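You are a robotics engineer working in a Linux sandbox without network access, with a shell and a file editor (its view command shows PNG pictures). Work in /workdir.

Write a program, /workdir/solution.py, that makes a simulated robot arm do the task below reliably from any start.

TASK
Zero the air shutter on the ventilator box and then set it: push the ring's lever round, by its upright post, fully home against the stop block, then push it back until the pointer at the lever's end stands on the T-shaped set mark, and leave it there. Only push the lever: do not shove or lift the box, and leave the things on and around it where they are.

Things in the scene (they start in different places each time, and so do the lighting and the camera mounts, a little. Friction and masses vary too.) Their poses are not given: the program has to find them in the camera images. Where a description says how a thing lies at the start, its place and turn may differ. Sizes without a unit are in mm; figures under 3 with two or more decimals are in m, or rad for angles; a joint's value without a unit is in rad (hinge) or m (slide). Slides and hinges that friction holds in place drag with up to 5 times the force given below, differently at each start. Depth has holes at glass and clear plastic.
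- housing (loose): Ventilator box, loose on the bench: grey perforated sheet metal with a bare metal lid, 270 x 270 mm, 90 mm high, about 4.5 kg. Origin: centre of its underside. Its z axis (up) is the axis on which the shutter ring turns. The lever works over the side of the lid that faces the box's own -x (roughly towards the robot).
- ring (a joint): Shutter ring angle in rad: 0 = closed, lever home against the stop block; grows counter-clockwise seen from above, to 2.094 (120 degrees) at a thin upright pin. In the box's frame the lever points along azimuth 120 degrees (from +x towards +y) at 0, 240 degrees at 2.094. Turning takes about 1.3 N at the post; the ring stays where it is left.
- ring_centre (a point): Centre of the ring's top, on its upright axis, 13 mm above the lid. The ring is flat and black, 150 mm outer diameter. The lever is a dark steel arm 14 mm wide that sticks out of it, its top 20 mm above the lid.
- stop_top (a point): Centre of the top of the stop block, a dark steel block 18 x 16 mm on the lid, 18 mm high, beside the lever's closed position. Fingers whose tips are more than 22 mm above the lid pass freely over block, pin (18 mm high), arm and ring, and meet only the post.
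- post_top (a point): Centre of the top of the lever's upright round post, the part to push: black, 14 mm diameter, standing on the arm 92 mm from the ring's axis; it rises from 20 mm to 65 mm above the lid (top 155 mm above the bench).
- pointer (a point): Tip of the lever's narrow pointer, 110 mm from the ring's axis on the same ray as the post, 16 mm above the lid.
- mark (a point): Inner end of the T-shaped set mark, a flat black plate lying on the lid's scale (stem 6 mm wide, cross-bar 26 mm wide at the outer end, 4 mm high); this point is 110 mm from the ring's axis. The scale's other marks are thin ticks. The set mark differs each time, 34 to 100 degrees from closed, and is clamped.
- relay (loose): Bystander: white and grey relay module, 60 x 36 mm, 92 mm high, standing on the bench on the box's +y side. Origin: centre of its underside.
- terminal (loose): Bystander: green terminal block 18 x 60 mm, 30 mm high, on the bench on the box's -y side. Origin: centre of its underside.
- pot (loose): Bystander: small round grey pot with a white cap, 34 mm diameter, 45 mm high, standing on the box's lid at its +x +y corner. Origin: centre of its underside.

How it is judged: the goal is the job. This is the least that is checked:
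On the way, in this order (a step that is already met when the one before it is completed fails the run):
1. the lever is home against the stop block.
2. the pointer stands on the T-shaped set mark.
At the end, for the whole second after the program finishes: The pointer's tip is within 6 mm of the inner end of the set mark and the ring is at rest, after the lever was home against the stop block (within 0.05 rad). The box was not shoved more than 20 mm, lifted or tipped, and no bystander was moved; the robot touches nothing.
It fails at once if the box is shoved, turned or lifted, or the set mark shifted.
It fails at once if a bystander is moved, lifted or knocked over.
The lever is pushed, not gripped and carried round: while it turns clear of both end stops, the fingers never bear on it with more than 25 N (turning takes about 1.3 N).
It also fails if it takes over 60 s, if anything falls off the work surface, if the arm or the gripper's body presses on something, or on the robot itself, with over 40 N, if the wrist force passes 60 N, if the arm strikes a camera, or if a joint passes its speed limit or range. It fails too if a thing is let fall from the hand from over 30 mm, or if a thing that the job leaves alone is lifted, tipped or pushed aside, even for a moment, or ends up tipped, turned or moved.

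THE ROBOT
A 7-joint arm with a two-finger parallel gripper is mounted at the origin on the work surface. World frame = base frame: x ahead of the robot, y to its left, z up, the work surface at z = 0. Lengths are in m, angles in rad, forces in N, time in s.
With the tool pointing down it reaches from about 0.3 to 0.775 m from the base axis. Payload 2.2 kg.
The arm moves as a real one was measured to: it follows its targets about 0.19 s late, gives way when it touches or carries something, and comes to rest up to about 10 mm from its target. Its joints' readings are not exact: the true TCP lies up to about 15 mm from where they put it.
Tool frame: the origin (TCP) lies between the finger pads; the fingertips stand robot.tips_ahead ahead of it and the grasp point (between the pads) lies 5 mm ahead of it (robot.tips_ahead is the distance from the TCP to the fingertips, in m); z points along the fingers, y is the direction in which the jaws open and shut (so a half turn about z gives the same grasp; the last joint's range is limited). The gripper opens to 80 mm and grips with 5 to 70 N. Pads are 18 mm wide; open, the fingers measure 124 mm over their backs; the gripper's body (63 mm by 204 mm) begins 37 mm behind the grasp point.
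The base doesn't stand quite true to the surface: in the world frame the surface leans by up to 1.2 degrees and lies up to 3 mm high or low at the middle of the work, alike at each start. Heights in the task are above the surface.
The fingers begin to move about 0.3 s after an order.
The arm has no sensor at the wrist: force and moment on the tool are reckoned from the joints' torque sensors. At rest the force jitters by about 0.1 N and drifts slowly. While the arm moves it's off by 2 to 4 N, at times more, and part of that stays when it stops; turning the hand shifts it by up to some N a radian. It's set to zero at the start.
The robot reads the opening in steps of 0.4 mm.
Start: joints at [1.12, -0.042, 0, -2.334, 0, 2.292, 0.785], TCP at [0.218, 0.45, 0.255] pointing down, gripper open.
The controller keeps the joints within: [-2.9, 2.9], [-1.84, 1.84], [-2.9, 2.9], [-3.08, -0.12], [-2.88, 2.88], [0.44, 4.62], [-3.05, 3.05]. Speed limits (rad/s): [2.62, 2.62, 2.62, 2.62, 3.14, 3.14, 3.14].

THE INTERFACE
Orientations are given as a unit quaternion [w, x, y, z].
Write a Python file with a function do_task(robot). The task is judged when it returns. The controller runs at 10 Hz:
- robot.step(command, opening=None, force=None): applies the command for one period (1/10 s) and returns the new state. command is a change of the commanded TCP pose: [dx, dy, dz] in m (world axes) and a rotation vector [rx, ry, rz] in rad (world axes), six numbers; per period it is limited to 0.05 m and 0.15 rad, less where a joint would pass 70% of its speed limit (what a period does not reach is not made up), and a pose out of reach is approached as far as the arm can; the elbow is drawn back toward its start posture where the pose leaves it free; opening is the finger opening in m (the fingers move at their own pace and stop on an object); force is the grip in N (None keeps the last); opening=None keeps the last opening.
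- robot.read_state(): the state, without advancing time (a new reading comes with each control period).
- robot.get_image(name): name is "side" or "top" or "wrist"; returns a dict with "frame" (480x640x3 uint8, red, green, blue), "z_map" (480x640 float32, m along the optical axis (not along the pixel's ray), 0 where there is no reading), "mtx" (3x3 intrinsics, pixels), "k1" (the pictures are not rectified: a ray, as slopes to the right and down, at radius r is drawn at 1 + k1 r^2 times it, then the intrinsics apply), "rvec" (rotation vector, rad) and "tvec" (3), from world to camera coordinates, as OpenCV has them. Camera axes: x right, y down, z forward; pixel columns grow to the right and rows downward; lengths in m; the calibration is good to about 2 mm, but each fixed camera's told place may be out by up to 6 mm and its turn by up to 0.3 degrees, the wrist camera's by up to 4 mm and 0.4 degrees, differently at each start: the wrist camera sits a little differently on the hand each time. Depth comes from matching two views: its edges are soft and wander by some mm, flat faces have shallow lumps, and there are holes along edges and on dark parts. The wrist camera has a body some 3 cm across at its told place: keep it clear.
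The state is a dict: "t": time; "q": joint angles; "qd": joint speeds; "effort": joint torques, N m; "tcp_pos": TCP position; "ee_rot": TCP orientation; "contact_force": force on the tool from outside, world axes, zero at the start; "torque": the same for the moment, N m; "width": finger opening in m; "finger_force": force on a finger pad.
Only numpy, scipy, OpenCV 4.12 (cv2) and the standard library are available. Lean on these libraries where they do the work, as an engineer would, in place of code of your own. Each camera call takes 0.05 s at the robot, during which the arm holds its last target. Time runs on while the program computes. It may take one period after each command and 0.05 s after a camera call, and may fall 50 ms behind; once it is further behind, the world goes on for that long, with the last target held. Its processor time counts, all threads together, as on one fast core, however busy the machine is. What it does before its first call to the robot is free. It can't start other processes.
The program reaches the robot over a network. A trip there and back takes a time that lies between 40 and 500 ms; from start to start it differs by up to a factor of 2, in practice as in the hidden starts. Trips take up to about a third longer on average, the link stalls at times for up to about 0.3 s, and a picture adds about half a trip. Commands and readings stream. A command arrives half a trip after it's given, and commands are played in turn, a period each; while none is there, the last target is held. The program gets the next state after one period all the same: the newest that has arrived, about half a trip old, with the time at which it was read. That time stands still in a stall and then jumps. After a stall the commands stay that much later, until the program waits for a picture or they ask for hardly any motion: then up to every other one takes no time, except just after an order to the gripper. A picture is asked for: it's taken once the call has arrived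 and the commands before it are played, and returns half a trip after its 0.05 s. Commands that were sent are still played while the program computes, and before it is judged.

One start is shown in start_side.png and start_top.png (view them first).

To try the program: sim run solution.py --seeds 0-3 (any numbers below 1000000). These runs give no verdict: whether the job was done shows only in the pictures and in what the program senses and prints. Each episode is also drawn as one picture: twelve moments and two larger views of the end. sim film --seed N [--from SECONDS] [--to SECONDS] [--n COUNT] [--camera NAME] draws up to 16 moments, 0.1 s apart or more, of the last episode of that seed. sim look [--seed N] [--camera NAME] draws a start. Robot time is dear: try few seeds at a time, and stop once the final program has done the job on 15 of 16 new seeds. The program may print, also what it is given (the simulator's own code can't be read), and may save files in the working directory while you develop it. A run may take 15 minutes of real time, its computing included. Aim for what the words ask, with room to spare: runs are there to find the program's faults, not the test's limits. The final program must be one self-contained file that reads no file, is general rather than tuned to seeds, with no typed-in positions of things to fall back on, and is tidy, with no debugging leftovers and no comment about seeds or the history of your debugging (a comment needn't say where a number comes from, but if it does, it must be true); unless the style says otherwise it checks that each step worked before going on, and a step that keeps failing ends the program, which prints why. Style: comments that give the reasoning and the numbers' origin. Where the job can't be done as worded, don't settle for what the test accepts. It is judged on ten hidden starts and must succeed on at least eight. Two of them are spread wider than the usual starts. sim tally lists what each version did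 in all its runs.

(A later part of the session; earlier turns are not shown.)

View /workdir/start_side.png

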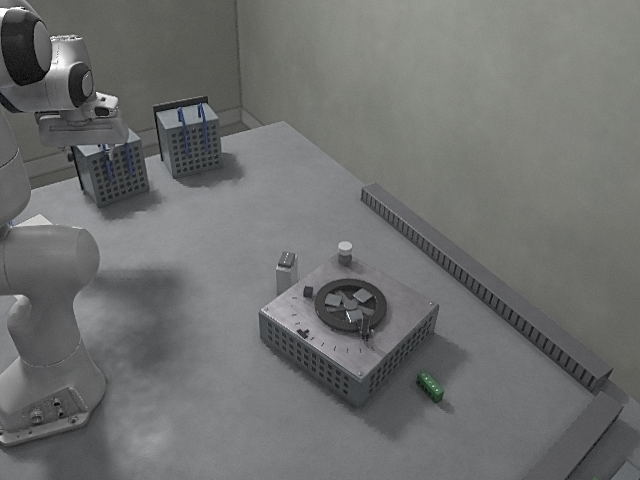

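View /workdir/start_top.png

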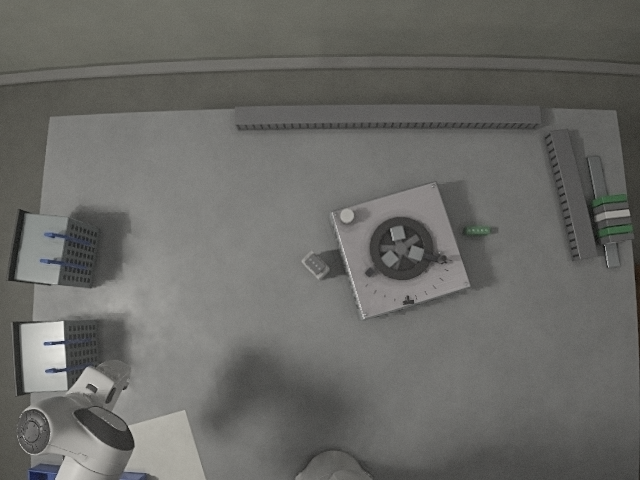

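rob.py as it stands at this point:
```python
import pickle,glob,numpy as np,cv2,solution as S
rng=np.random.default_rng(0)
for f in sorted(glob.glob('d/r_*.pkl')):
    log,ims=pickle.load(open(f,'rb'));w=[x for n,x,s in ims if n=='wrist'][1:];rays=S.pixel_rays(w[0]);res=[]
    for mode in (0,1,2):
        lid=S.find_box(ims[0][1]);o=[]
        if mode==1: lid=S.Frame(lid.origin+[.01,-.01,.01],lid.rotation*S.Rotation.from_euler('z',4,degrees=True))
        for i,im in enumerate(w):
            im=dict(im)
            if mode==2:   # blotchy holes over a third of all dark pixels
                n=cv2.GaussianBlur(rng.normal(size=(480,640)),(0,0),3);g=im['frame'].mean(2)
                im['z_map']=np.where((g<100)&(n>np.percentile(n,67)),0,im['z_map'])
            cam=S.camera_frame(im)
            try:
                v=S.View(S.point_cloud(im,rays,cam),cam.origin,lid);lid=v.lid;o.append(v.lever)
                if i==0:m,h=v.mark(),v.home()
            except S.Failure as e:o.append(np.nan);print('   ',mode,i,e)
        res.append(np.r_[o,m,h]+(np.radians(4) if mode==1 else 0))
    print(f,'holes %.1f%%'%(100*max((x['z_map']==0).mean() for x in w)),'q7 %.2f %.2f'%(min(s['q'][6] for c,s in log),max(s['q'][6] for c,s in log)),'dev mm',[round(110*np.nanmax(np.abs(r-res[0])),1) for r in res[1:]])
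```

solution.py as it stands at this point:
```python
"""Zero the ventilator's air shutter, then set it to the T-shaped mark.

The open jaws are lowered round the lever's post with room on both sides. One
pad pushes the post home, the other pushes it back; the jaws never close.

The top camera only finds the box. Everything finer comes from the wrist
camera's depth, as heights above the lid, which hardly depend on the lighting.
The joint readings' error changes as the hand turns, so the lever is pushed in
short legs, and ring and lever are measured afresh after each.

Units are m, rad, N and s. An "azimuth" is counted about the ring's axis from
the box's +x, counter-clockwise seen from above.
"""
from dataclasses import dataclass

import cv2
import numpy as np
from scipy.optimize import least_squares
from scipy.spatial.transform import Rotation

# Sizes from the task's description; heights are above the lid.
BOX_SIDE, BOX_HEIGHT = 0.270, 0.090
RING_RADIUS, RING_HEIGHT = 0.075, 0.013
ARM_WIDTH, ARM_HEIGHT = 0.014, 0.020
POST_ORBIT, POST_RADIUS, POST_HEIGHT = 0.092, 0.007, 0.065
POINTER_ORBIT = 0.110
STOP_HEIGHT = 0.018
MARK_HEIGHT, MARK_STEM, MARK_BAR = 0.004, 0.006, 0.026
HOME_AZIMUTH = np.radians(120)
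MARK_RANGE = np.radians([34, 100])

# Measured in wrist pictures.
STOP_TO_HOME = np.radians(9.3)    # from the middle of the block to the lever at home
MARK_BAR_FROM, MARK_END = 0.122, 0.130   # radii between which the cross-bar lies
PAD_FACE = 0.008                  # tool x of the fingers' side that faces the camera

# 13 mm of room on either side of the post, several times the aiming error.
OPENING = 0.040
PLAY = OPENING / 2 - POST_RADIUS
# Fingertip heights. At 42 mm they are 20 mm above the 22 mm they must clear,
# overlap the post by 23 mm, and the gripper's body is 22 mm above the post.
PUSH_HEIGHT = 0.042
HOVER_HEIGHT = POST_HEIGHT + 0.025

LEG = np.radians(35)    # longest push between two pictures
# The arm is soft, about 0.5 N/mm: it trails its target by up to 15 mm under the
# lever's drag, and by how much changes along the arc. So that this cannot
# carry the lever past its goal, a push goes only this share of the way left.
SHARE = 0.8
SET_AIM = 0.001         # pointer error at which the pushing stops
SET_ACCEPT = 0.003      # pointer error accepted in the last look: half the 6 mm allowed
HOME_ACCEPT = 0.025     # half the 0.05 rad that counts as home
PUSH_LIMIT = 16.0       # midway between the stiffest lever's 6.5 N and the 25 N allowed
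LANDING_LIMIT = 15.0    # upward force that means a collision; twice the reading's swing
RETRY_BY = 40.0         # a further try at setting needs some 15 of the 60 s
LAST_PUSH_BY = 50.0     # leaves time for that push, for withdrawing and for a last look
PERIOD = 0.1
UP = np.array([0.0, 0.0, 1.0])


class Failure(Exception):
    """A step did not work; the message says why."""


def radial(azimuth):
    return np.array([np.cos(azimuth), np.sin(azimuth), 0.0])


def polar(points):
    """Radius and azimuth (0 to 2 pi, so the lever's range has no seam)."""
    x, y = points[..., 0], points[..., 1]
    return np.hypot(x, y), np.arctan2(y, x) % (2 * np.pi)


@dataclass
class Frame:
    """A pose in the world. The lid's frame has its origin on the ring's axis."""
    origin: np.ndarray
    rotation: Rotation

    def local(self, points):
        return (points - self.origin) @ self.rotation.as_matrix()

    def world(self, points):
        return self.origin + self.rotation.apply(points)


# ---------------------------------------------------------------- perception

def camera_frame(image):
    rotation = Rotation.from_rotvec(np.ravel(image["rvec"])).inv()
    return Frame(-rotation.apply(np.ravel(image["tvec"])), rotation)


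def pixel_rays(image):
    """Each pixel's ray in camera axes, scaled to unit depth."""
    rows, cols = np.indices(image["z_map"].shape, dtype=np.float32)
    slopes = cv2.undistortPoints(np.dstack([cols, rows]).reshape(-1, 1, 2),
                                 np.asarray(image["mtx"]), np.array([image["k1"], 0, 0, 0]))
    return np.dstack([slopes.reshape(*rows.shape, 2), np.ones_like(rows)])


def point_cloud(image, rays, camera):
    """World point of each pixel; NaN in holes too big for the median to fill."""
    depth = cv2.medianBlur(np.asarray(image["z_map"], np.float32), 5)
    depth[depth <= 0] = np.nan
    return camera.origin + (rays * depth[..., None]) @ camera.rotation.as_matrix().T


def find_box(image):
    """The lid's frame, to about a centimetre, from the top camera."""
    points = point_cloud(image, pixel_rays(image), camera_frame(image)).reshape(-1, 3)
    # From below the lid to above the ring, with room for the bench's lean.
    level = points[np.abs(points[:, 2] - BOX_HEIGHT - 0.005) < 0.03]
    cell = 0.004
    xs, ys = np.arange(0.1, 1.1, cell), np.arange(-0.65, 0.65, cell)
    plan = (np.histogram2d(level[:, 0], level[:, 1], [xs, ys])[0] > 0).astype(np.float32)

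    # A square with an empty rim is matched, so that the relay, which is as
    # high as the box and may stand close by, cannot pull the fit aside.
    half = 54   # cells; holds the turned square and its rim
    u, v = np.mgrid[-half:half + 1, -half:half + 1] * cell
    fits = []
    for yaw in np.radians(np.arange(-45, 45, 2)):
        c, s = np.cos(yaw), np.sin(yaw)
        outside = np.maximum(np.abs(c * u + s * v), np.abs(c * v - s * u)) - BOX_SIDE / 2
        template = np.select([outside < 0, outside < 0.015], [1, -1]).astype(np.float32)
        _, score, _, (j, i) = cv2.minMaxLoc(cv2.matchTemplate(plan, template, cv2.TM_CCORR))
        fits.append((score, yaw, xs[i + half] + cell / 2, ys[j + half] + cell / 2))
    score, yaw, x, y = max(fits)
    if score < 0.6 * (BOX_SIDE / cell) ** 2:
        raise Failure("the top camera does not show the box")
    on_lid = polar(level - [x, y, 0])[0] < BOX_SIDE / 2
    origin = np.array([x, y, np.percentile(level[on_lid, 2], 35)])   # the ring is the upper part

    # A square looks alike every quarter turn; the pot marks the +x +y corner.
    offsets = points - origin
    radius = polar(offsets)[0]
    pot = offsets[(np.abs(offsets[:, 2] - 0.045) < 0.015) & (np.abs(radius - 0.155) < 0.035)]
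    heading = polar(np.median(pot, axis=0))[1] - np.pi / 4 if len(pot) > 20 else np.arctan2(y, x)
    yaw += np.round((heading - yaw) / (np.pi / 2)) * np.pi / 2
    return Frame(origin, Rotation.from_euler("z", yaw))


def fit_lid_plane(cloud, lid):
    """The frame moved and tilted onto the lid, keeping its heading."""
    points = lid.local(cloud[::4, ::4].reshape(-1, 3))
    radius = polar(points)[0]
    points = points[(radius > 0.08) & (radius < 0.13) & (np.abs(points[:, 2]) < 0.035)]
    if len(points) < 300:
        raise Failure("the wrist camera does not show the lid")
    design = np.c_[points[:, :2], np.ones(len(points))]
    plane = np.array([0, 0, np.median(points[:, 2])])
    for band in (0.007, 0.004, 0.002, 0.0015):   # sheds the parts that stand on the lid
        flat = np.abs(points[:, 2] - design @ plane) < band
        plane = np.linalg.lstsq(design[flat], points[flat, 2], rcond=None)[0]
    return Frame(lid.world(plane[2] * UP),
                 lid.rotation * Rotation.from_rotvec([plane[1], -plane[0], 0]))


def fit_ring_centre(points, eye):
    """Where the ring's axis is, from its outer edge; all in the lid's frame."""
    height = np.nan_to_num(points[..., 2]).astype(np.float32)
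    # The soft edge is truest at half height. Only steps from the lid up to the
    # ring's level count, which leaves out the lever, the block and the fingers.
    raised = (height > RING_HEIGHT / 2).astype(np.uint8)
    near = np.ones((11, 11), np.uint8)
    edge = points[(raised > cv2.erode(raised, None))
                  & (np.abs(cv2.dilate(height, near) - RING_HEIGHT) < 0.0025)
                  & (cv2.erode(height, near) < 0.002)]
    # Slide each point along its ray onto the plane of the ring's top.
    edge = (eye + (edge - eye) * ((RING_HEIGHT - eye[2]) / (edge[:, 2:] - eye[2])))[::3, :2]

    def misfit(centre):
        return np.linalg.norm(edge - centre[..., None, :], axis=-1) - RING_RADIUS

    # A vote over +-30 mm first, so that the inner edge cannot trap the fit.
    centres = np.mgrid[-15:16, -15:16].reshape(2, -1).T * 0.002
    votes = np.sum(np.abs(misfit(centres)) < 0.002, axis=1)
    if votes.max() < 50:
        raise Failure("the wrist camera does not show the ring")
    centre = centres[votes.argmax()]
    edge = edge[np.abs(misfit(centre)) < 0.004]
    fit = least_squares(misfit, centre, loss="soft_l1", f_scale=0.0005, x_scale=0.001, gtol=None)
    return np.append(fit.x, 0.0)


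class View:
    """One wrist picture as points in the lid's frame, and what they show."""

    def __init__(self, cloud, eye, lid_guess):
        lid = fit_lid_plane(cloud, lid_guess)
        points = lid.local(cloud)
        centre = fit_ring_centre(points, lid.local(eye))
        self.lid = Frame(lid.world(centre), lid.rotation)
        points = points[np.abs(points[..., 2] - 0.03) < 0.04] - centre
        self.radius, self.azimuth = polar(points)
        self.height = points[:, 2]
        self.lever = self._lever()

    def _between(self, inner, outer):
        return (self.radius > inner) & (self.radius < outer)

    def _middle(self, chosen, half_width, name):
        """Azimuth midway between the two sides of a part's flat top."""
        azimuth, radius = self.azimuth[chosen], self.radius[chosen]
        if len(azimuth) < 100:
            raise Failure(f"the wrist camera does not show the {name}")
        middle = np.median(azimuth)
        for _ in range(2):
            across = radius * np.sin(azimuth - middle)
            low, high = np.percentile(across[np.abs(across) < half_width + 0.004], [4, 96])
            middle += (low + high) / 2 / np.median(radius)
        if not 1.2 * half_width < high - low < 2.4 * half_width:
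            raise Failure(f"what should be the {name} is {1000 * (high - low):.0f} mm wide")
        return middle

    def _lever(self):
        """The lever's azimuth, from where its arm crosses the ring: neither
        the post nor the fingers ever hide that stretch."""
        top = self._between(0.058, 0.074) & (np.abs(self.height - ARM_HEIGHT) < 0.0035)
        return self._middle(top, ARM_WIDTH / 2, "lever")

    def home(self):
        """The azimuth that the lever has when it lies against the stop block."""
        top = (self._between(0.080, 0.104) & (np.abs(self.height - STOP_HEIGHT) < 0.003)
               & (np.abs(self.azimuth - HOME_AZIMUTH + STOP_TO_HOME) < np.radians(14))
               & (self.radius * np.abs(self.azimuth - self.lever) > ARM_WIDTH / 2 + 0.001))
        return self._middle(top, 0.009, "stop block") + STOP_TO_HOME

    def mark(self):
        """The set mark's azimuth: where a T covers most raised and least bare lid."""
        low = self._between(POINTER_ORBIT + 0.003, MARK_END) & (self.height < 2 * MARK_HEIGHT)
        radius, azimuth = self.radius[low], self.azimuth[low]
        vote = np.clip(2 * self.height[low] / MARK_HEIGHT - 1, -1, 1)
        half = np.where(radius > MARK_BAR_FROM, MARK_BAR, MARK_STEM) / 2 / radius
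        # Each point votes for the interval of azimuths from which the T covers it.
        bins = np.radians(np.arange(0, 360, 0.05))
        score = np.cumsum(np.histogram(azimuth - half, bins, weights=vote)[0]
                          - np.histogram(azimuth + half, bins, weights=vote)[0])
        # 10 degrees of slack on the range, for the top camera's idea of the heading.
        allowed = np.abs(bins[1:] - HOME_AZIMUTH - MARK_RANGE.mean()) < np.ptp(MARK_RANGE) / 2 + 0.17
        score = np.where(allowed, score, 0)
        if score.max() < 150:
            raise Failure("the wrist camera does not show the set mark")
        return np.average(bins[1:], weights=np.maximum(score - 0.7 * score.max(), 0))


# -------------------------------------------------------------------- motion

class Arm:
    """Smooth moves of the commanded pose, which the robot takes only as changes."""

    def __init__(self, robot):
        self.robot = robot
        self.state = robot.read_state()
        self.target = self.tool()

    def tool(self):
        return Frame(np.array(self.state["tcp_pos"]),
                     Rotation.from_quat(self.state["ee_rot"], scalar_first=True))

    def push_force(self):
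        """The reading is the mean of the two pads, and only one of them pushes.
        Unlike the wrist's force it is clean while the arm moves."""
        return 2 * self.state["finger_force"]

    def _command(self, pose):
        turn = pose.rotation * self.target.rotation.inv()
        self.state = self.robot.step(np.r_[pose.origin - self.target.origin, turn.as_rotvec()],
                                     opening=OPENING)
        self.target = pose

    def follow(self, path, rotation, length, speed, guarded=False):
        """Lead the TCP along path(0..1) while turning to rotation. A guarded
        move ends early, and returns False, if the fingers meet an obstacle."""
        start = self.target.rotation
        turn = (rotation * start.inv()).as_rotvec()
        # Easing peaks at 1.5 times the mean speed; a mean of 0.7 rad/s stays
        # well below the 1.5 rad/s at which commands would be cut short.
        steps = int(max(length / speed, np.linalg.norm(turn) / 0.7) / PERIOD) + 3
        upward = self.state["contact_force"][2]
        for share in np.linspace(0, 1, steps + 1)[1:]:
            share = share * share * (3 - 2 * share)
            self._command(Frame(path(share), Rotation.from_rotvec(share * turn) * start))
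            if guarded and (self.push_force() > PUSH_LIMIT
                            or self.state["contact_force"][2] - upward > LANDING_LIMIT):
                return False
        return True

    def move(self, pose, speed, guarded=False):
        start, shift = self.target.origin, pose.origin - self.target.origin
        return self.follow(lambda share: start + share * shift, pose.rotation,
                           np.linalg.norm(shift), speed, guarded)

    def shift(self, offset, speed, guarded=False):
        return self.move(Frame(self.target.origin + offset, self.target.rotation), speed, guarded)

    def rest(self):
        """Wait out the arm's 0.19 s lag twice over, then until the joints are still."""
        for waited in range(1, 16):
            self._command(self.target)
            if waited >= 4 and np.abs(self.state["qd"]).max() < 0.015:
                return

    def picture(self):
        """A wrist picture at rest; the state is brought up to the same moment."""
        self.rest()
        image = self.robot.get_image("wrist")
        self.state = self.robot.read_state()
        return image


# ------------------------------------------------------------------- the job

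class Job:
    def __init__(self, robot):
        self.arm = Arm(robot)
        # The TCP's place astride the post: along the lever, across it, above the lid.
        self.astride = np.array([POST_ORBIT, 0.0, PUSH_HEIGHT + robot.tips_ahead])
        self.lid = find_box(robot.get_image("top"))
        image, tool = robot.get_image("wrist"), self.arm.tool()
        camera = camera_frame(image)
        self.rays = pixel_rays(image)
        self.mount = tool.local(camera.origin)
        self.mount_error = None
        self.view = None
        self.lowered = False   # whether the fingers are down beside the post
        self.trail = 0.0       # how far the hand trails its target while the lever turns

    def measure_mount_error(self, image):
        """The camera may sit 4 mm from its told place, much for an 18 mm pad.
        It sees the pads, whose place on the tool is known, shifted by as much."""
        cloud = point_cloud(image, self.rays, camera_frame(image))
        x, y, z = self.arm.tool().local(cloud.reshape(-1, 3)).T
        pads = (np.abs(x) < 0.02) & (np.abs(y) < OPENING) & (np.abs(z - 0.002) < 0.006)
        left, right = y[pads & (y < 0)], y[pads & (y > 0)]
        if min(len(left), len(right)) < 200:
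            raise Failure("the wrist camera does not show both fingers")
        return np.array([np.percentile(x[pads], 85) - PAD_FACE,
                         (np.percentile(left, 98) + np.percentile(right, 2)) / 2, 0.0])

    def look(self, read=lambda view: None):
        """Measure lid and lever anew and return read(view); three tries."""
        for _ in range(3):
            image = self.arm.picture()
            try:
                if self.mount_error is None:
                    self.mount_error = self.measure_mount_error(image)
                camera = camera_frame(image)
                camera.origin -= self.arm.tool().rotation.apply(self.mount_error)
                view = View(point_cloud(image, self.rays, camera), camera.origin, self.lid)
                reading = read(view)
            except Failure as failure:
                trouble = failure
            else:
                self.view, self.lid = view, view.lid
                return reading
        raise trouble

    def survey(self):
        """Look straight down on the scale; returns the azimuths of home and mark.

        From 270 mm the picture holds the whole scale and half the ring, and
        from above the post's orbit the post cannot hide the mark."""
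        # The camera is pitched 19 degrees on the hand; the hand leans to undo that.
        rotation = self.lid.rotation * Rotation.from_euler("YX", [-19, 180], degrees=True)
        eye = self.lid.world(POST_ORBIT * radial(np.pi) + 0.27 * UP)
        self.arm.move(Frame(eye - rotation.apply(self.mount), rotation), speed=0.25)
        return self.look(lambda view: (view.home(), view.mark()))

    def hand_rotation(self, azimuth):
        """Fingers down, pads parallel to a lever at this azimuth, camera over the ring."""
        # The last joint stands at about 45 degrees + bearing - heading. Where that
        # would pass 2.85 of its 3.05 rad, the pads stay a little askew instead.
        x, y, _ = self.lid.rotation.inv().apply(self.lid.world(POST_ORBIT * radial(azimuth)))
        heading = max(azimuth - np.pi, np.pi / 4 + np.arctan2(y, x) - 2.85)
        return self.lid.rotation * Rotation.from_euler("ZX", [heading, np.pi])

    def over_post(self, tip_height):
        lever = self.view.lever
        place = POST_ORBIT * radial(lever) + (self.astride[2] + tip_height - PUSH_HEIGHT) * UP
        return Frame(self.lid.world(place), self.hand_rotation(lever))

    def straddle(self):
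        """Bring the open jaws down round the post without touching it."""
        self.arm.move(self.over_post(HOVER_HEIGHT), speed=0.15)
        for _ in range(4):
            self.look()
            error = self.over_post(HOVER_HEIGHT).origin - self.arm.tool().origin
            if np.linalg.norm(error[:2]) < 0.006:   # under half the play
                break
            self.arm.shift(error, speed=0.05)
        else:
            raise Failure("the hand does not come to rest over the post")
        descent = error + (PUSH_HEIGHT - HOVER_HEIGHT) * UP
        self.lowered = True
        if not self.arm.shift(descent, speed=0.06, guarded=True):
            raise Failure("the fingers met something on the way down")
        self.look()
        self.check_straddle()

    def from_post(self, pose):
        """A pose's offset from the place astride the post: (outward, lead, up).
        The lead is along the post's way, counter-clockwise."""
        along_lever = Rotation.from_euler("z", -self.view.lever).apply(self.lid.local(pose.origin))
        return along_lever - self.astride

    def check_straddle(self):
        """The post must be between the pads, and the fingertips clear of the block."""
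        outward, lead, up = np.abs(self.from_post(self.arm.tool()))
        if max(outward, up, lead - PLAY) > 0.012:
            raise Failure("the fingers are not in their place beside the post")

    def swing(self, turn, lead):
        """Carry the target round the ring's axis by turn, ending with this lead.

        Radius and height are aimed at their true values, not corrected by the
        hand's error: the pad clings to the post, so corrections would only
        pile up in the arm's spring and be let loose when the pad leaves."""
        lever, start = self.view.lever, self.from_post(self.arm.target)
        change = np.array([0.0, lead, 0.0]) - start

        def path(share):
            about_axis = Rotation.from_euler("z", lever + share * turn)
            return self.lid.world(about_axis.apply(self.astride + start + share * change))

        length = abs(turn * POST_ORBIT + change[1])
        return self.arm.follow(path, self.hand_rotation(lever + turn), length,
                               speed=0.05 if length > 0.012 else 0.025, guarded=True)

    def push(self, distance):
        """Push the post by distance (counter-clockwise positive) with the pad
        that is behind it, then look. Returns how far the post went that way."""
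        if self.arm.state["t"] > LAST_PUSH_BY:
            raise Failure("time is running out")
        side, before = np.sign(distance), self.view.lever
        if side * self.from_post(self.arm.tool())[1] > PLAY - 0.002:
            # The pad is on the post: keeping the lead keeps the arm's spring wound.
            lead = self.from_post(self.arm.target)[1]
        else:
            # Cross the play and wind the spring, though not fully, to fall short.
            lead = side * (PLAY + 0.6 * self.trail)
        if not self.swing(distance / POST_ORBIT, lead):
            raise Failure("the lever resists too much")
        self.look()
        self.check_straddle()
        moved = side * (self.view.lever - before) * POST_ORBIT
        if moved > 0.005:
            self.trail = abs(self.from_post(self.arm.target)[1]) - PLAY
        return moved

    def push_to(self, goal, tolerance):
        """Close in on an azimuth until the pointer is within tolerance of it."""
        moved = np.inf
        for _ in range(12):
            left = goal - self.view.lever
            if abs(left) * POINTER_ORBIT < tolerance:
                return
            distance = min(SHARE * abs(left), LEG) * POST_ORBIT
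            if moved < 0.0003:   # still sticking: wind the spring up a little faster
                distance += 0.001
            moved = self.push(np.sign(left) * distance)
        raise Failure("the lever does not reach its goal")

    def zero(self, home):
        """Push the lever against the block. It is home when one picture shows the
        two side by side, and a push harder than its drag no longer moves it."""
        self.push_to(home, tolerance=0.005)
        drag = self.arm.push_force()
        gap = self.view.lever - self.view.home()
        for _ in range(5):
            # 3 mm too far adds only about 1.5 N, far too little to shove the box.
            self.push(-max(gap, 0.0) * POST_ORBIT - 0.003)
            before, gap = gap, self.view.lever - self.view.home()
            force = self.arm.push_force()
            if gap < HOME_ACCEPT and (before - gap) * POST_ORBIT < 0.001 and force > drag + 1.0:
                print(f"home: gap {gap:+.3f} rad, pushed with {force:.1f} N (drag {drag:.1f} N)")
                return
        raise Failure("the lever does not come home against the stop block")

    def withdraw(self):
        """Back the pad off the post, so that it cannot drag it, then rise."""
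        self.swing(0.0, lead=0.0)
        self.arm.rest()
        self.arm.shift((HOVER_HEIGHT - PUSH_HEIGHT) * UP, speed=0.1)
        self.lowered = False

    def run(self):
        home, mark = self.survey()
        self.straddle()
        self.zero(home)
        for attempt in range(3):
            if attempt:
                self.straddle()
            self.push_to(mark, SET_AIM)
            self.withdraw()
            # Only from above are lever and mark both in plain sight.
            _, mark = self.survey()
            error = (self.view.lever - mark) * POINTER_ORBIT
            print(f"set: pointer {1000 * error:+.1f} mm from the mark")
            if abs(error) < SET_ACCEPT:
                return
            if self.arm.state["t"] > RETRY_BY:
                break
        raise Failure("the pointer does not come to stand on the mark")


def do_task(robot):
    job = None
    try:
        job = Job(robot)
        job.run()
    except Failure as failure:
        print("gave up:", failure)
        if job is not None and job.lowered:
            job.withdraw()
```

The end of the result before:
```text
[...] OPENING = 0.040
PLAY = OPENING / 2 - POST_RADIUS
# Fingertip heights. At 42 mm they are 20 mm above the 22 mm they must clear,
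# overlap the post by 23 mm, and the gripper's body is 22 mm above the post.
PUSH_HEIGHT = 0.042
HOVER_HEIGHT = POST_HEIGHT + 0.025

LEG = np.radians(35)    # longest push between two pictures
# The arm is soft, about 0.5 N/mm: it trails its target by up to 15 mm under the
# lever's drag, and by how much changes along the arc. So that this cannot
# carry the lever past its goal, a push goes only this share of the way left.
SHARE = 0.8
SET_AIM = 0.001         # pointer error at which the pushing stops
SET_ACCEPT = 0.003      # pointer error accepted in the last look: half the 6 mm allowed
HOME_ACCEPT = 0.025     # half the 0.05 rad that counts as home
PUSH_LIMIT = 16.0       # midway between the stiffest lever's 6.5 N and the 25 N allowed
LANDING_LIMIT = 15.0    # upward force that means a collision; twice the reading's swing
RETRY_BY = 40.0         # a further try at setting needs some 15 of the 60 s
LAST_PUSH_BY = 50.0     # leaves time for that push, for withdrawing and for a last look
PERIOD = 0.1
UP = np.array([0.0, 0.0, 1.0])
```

```bash
cd /workdir; cat > holes.py <<'E'
import pickle,glob,numpy as np,cv2,solution as S
G=[];H=[];W=[]
for f in sorted(glob.glob('d/r_*.pkl')):
    log,ims=pickle.load(open(f,'rb'));w=[x for n,x,s in ims if n=='wrist'][1:];rays=S.pixel_rays(w[0]);lid=S.find_box(ims[0][1]);o=[]
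    for im in w:
        g=im['frame'].mean(2);G.append(g[:380:2,::2].ravel());H.append((im['z_map']==0)[:380:2,::2].ravel())
        cam=S.camera_frame(im);v=S.View(S.point_cloud(im,rays,cam),cam.origin,lid);lid=v.lid
        r,t=np.mgrid[.058:.074:20j,-.006:.006:20j].reshape(2,-1);P=lid.world(r[:,None]*S.radial(v.lever)+t[:,None]*S.radial(v.lever+np.pi/2)+.02*S.UP)
        p=cv2.projectPoints(P,im['rvec'],im['tvec'],im['mtx'],np.array([im['k1'],0,0,0]))[0].reshape(-1,2).round().astype(int)
        h=(im['z_map'][p[:,1],p[:,0]]==0).mean();o.append('%d/%d'%(g[p[:,1],p[:,0]].mean(),100*h));W.append((h,len(W),im))
    print(f,*o)
G=np.concatenate(G);H=np.concatenate(H)
for a in range(0,70,5):k=(G>=a)&(G<a+5);print(a,k.sum(),H[k].mean().round(3) if k.any() else '')
print('white',H[G>250].mean())
W.sort(reverse=True);o=[]
for h,_,im in W[:3]:
    z=im['z_map'];c=cv2.applyColorMap((np.clip((z-.06)/.12,0,1)*255).astype('u1'),2);c[z==0]=0;o.append(np.vstack([im['frame'][...,::-1],c]))
cv2.imwrite('z.png',np.hstack(o))
E
python3 holes.py
```

View /workdir/z.png

```text
d/r_56530.pkl 69/1 64/0 63/0 61/1 70/0 69/0 67/0 62/0 62/1 86/0 69/1 67/0 68/0 71/0
d/r_57082.pkl 59/0 74/0 85/0 34/11 46/0 38/2 52/0 54/0 55/0 28/14 43/0 55/0 62/0 63/0
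d/r_57504.pkl 56/0 79/0 89/0 75/0 34/7 19/7 19/7 20/9 19/12 75/0 84/0 85/0 84/0 64/0
d/r_58536.pkl 92/0 83/0 82/0 92/0 91/0 90/0 91/0 92/0 98/0 87/0 86/0 87/0 89/0
d/r_58951.pkl 68/0 74/0 67/0 24/15 41/2 36/4 44/1 47/1 47/1 27/13 35/4 55/0 60/0 60/0 68/0
d/r_59205.pkl 62/0 67/0 71/0 73/0 52/0 27/13 28/14 29/12 29/8 64/0 78/0 79/0 79/0 79/0 66/0 62/0
d/r_59825.pkl 39/0 38/3 37/11 40/5 43/5 43/4 44/4 33/9 24/19 24/13 24/8 53/0
0 4380 0.132
5 29564 0.143
10 38891 0.139
15 54202 0.141
20 75349 0.138
25 100313 0.138
30 120125 0.136
35 133451 0.016
40 152647 0.004
45 183333 0.004
50 210089 0.005
55 219787 0.005
60 207934 0.006
65 211173 0.006
white 0.019584569732937686
```

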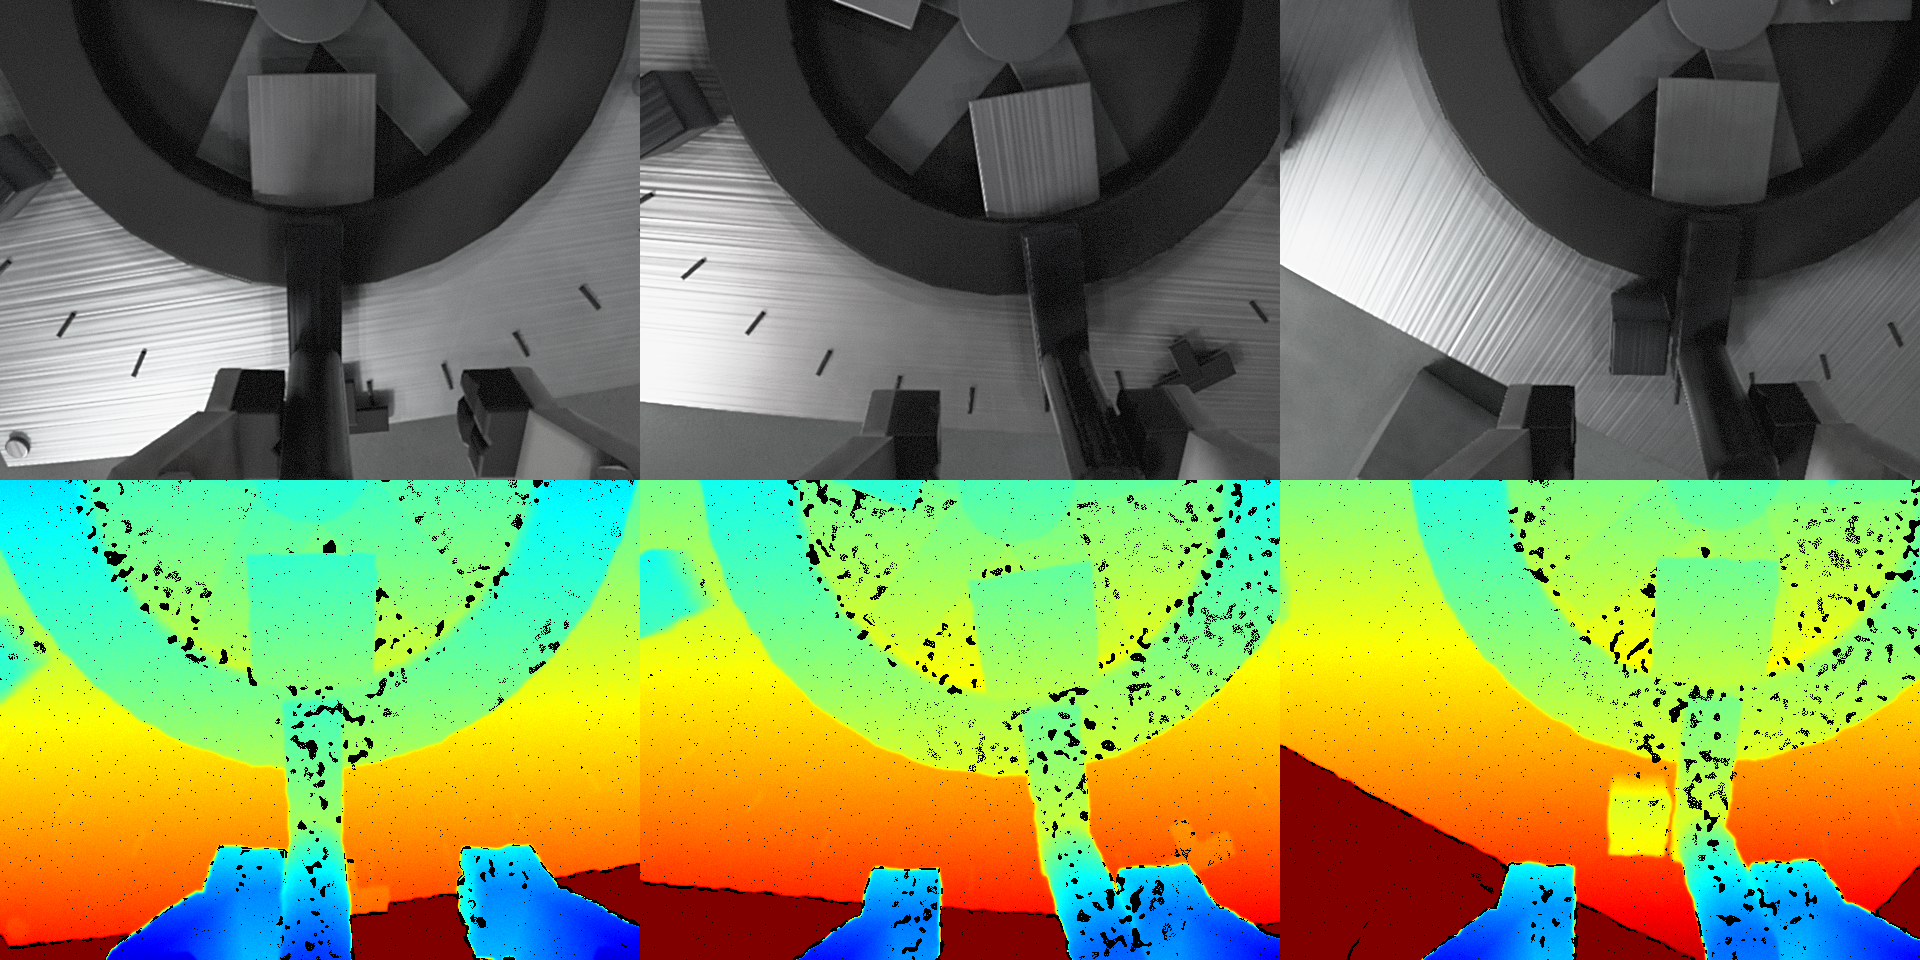

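```bash
cd /workdir; python3 - <<'E'
s=open('solution.py').read()
def rep(a,b):
    global s
    assert s.count(a)==1,a
    s=s.replace(a,b)
i=s.index('    height = np.nan_to_num(points[..., 2])');j=s.index('    # Slide each point')
s=s[:i]+'''    # The soft edge is truest at half height. Only steps from the lid up to the
    # ring's level count, which leaves out the lever, the block and the fingers.
    # Holes fall on dark parts, so they count as ring and make no false edges.
    height = np.nan_to_num(points[..., 2], nan=RING_HEIGHT).astype(np.float32)
    raised = (height > RING_HEIGHT / 2).astype(np.uint8)
    near = np.ones((11, 11), np.uint8)
    edge = points[(raised > cv2.erode(raised, None)) & np.isfinite(points[..., 2])
                  & (np.abs(cv2.dilate(height, near) - RING_HEIGHT) < 0.0025)
                  & (cv2.erode(height, near) < 0.002)]
'''+s[j:]
rep("""    # Slide each point along its ray onto the plane of the ring's top.
""","""    # Slide each point along its ray onto the plane of the ring's top.
""")
rep("The arm is soft, about 0.5 N/mm: it trails its target by up to 15 mm under the","The arm is soft, about 0.5 N/mm: it trails its target by some 15 mm under the")
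rep("# 3 mm too far adds only about 1.5 N, far too little to shove the box.","# Each 3 mm too far adds only about 2 N, too little to shove the box.")
rep("# upward force that means a collision; twice the reading's swing","# rise in upward force that means a collision, not the reading's error")
rep("# Measured in wrist pictures.","# Measured in wrist pictures, as is the camera's pitch in survey().")
open('solution.py','w').write(s)
E
python3 rob.py
```

```text
d/r_56530.pkl holes 1.5% q7 -0.25 1.50 dev mm [np.float64(0.0), np.float64(3.0)]
d/r_57082.pkl holes 4.4% q7 0.38 2.49 dev mm [np.float64(0.0), np.float64(0.7)]
d/r_57504.pkl holes 5.3% q7 0.79 2.63 dev mm [np.float64(0.1), np.float64(1.5)]
d/r_58536.pkl holes 1.4% q7 0.14 1.66 dev mm [np.float64(0.3), np.float64(0.9)]
d/r_58951.pkl holes 4.1% q7 0.38 2.37 dev mm [np.float64(0.2), np.float64(1.1)]
d/r_59205.pkl holes 3.6% q7 0.27 2.17 dev mm [np.float64(0.1), np.float64(1.7)]
d/r_59825.pkl holes 3.3% q7 0.79 2.84 dev mm [np.float64(0.0), np.float64(0.7)]
```

```bash
cd /workdir; md5sum solution.py; sim run solution.py --seeds 100-103
```

```text
757b64b56d7b90fd4b3f8d462baf5679  solution.py
seed 100: ran (32.98 s, 0.36 s of it while the program computed)
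  peaks (forces smoothed over 0.04 s; joint_speed as a share of its limit): {'wrist_N': 8.7, 'joint_speed': 0.38}
  printed:
    home: gap +0.002 rad, pushed with 8.2 N (drag 4.7 N)
    set: pointer -0.0 mm from the mark
seed 101: ran (30.81 s, 0.06 s of it while the program computed)
  peaks (forces smoothed over 0.04 s; joint_speed as a share of its limit): {'wrist_N': 13.44, 'joint_speed': 0.35}
  printed:
    home: gap +0.005 rad, pushed with 10.3 N (drag 6.3 N)
    set: pointer -0.7 mm from the mark
seed 102: ran (32.28 s, 0.26 s of it while the program computed)
  peaks (forces smoothed over 0.04 s; joint_speed as a share of its limit): {'wrist_N': 10.56, 'joint_speed': 0.29}
  printed:
    home: gap +0.003 rad, pushed with 8.6 N (drag 4.9 N)
    set: pointer +0.1 mm from the mark
seed 103: ran (31.17 s, 0.05 s of it while the program computed)
  peaks (forces smoothed over 0.04 s; joint_speed as a share of its limit): {'wrist_N': 10.36, 'joint_speed': 0.43}
  printed:
    home: gap +0.004 rad, pushed with 10.1 N (drag 6.3 N)
    set: pointer -0.5 mm from the mark
seed 100 drawn, picture: /workdir/pics/film_22_100.png
seed 101 drawn, picture: /workdir/pics/film_22_101.png
seed 102 drawn, picture: /workdir/pics/film_22_102.png
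seed 103 drawn, picture: /workdir/pics/film_22_103.png
4 run
```

View /workdir/pics/film_22_101.png

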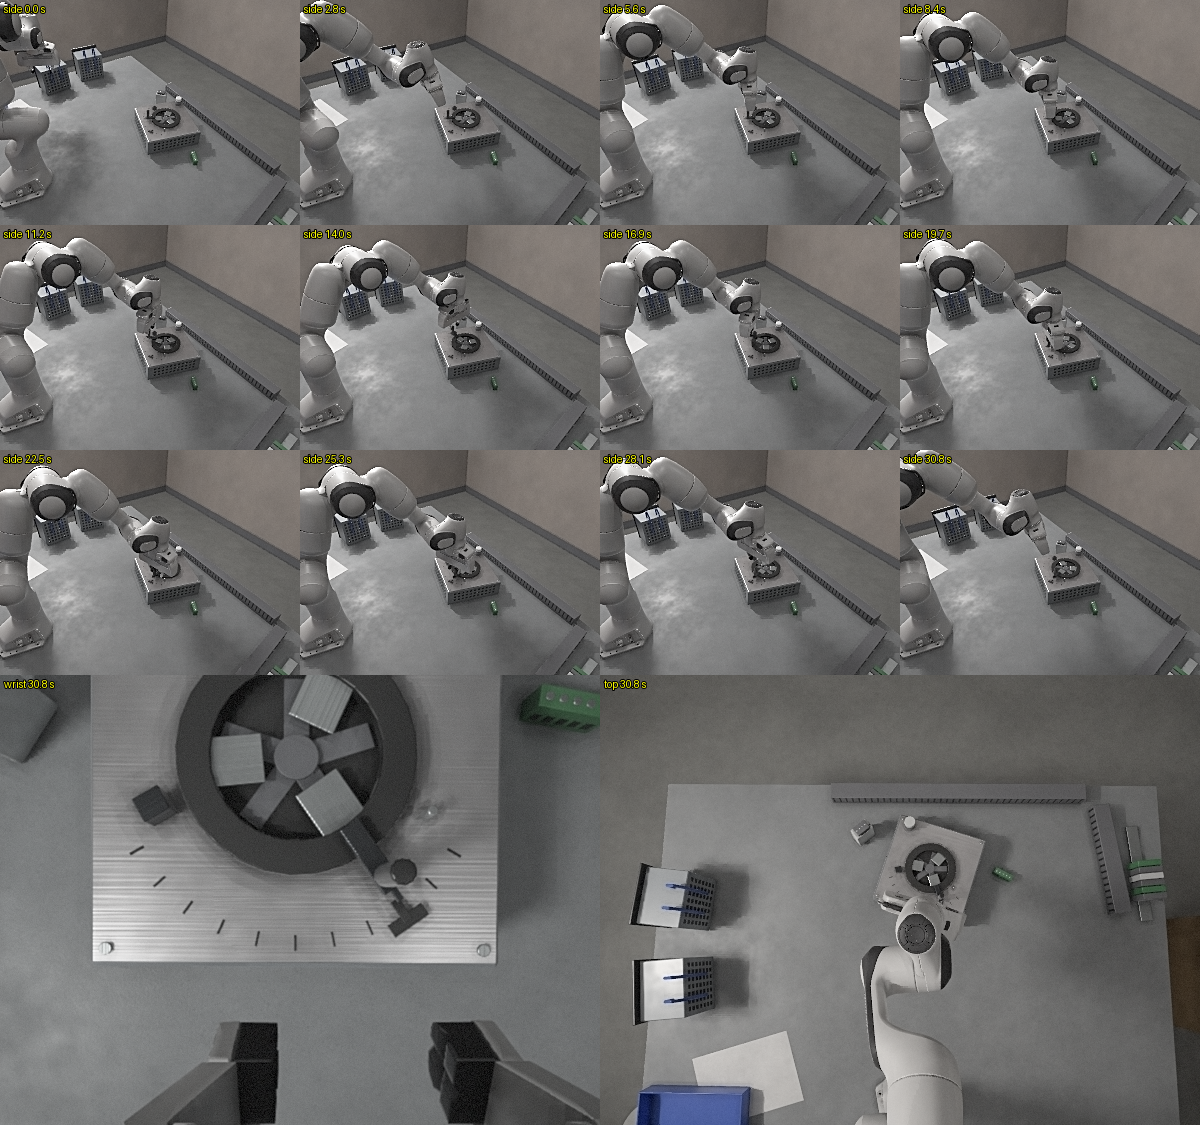

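```bash
cd /workdir; sim run solution.py --seeds 104-109
```

```text
seed 104: ran (27.69 s)
  peaks (forces smoothed over 0.04 s; joint_speed as a share of its limit): {'wrist_N': 6.55, 'joint_speed': 0.35}
  printed:
    home: gap +0.002 rad, pushed with 5.3 N (drag 1.6 N)
    set: pointer -0.5 mm from the mark
seed 105: ran (25.79 s, 0.19 s of it while the program computed)
  peaks (forces smoothed over 0.04 s; joint_speed as a share of its limit): {'wrist_N': 9.87, 'joint_speed': 0.24}
  printed:
    home: gap +0.004 rad, pushed with 6.6 N (drag 2.5 N)
    set: pointer -0.7 mm from the mark
seed 106: ran (31.12 s, 0.25 s of it while the program computed)
  peaks (forces smoothed over 0.04 s; joint_speed as a share of its limit): {'wrist_N': 6.12, 'joint_speed': 0.33}
  printed:
    home: gap +0.003 rad, pushed with 5.1 N (drag 1.5 N)
    set: pointer +0.3 mm from the mark
seed 107: ran (26.51 s, 0.38 s of it while the program computed)
  peaks (forces smoothed over 0.04 s; joint_speed as a share of its limit): {'wrist_N': 12.1, 'joint_speed': 0.34}
  printed:
    home: gap +0.003 rad, pushed with 10.7 N (drag 6.1 N)
    set: pointer -0.6 mm from the mark
seed 108: ran (24.67 s, 0.28 s of it while the program computed)
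  peaks (forces smoothed over 0.04 s; joint_speed as a share of its limit): {'wrist_N': 6.19, 'joint_speed': 0.26}
  printed:
    home: gap +0.001 rad, pushed with 5.4 N (drag 2.2 N)
    set: pointer +0.7 mm from the mark
seed 109: ran (28.08 s, 0.42 s of it while the program computed)
  peaks (forces smoothed over 0.04 s; joint_speed as a share of its limit): {'wrist_N': 10.49, 'joint_speed': 0.28}
  printed:
    home: gap +0.005 rad, pushed with 7.6 N (drag 3.7 N)
    set: pointer +0.8 mm from the mark
seed 104 drawn, picture: /workdir/pics/film_28_104.png
seed 105 drawn, picture: /workdir/pics/film_28_105.png
seed 106 drawn, picture: /workdir/pics/film_28_106.png
seed 107 drawn, picture: /workdir/pics/film_28_107.png
seed 108 drawn, picture: /workdir/pics/film_28_108.png
seed 109 drawn, picture: /workdir/pics/film_28_109.png
6 run
```

```bash
cd /workdir; sim run solution.py --seeds 110-115; sim tally; md5sum solution.py
python3 -c "
import cv2,glob,numpy as np
F=[glob.glob('pics/film_*_%d.png'%s)[0] for s in range(100,116)];a=[];b=[]
for f in F:
    i=cv2.imread(f);a.append(cv2.resize(i[780:1000,120:500],None,fx=1.25,fy=1.25,interpolation=cv2.INTER_CUBIC))
    b.append(cv2.resize(np.hstack([i[50:210,90:270],i[500:660,990:1170]]),None,fx=1.3,fy=1.3))
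for n,x in(('z.png',a),('z2.png',b)):cv2.imwrite(n,np.vstack([np.hstack(x[k:k+4]) for k in range(0,16,4)]))"
```

View /workdir/z.png

View /workdir/z2.png

```text
seed 110: ran (28.52 s, 0.21 s of it while the program computed)
  peaks (forces smoothed over 0.04 s; joint_speed as a share of its limit): {'wrist_N': 10.74, 'joint_speed': 0.28}
  printed:
    home: gap +0.003 rad, pushed with 7.3 N (drag 3.7 N)
    set: pointer -0.0 mm from the mark
seed 111: ran (30.87 s, 0.64 s of it while the program computed)
  peaks (forces smoothed over 0.04 s; joint_speed as a share of its limit): {'wrist_N': 9.22, 'joint_speed': 0.43}
  printed:
    home: gap +0.003 rad, pushed with 9.1 N (drag 5.4 N)
    set: pointer -0.2 mm from the mark
seed 112: ran (26.07 s, 0.16 s of it while the program computed)
  peaks (forces smoothed over 0.04 s; joint_speed as a share of its limit): {'wrist_N': 6.68, 'joint_speed': 0.32}
  printed:
    home: gap +0.007 rad, pushed with 6.1 N (drag 2.8 N)
    set: pointer +0.1 mm from the mark
seed 113: ran (33.49 s, 0.65 s of it while the program computed)
  peaks (forces smoothed over 0.04 s; joint_speed as a share of its limit): {'wrist_N': 6.93, 'joint_speed': 0.25}
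  printed:
    home: gap +0.006 rad, pushed with 6.6 N (drag 2.7 N)
    set: pointer -0.0 mm from the mark
seed 114: ran (32.88 s, 0.5 s of it while the program computed)
  peaks (forces smoothed over 0.04 s; joint_speed as a share of its limit): {'wrist_N': 11.43, 'joint_speed': 0.22}
  printed:
    home: gap +0.004 rad, pushed with 10.0 N (drag 6.1 N)
    set: pointer -0.6 mm from the mark
seed 115: ran (24.37 s, 0.71 s of it while the program computed)
  peaks (forces smoothed over 0.04 s; joint_speed as a share of its limit): {'wrist_N': 8.61, 'joint_speed': 0.44}
  printed:
    home: gap +0.004 rad, pushed with 7.5 N (drag 3.6 N)
    set: pointer -0.6 mm from the mark
seed 110 drawn, picture: /workdir/pics/film_34_110.png
seed 111 drawn, picture: /workdir/pics/film_34_111.png
seed 112 drawn, picture: /workdir/pics/film_34_112.png
seed 113 drawn, picture: /workdir/pics/film_34_113.png
seed 114 drawn, picture: /workdir/pics/film_34_114.png
seed 115 drawn, picture: /workdir/pics/film_34_115.png
6 run
version 1, probe.py: 6 runs, on seeds 0-5; peak wrist force 0 N, highest fall 0 mm, largest shift of a thing to be left alone 0 mm
version 2, probe2.py: 2 runs, on seeds 0-1; peak wrist force 2 N, highest fall 0 mm, largest shift of a thing to be left alone 0 mm
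version 3, dev.py: 2 runs, on seeds 0-1; peak wrist force 28 N, highest fall 0 mm, largest shift of a thing to be left alone 0 mm
version 4, dev.py: 2 runs, on seeds 0-1; peak wrist force 12 N, highest fall 0 mm, largest shift of a thing to be left alone 0 mm
version 5, dev.py: 3 runs, on seeds 14-15,28; peak wrist force 13 N, highest fall 0 mm, largest shift of a thing to be left alone 0 mm
version 6, dev.py: 3 runs, on seeds 15,27,30; peak wrist force 10 N, highest fall 0 mm, largest shift of a thing to be left alone 0 mm
version 7, solution.py as it stands: 16 runs, on seeds 100-115; peak wrist force 13 N, highest fall 0 mm, largest shift of a thing to be left alone 0 mm
757b64b56d7b90fd4b3f8d462baf5679  solution.py
```

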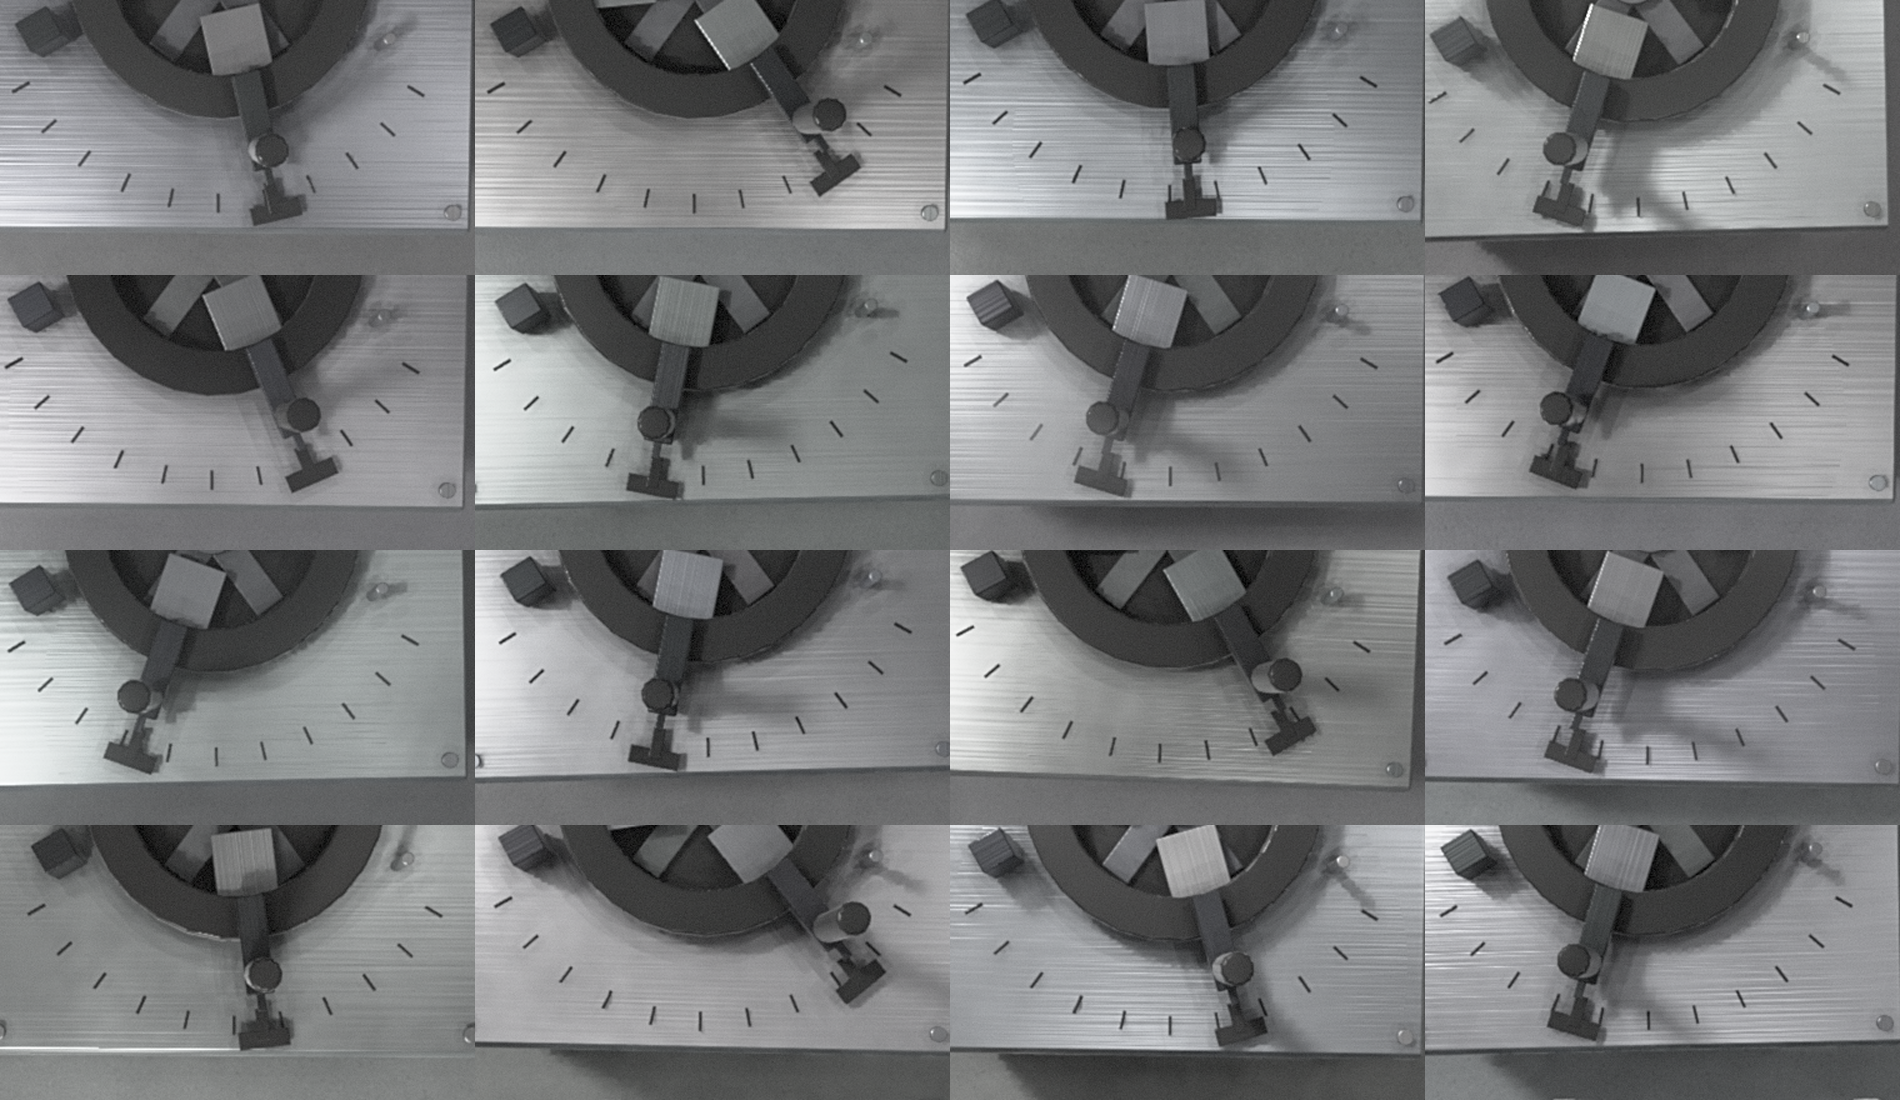

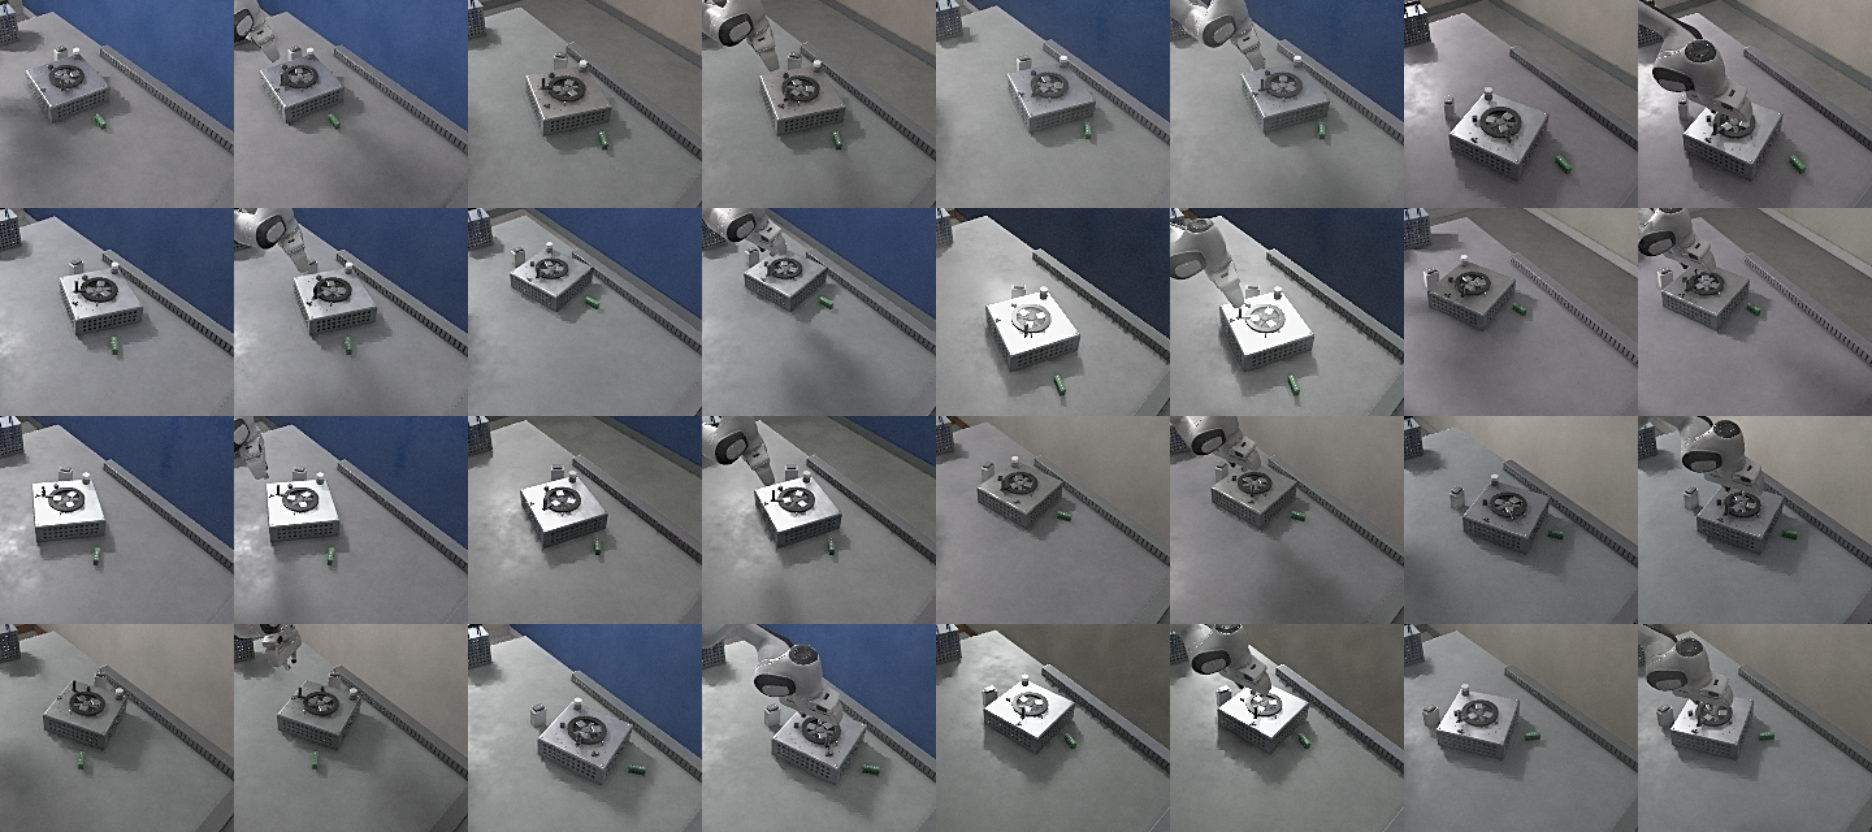

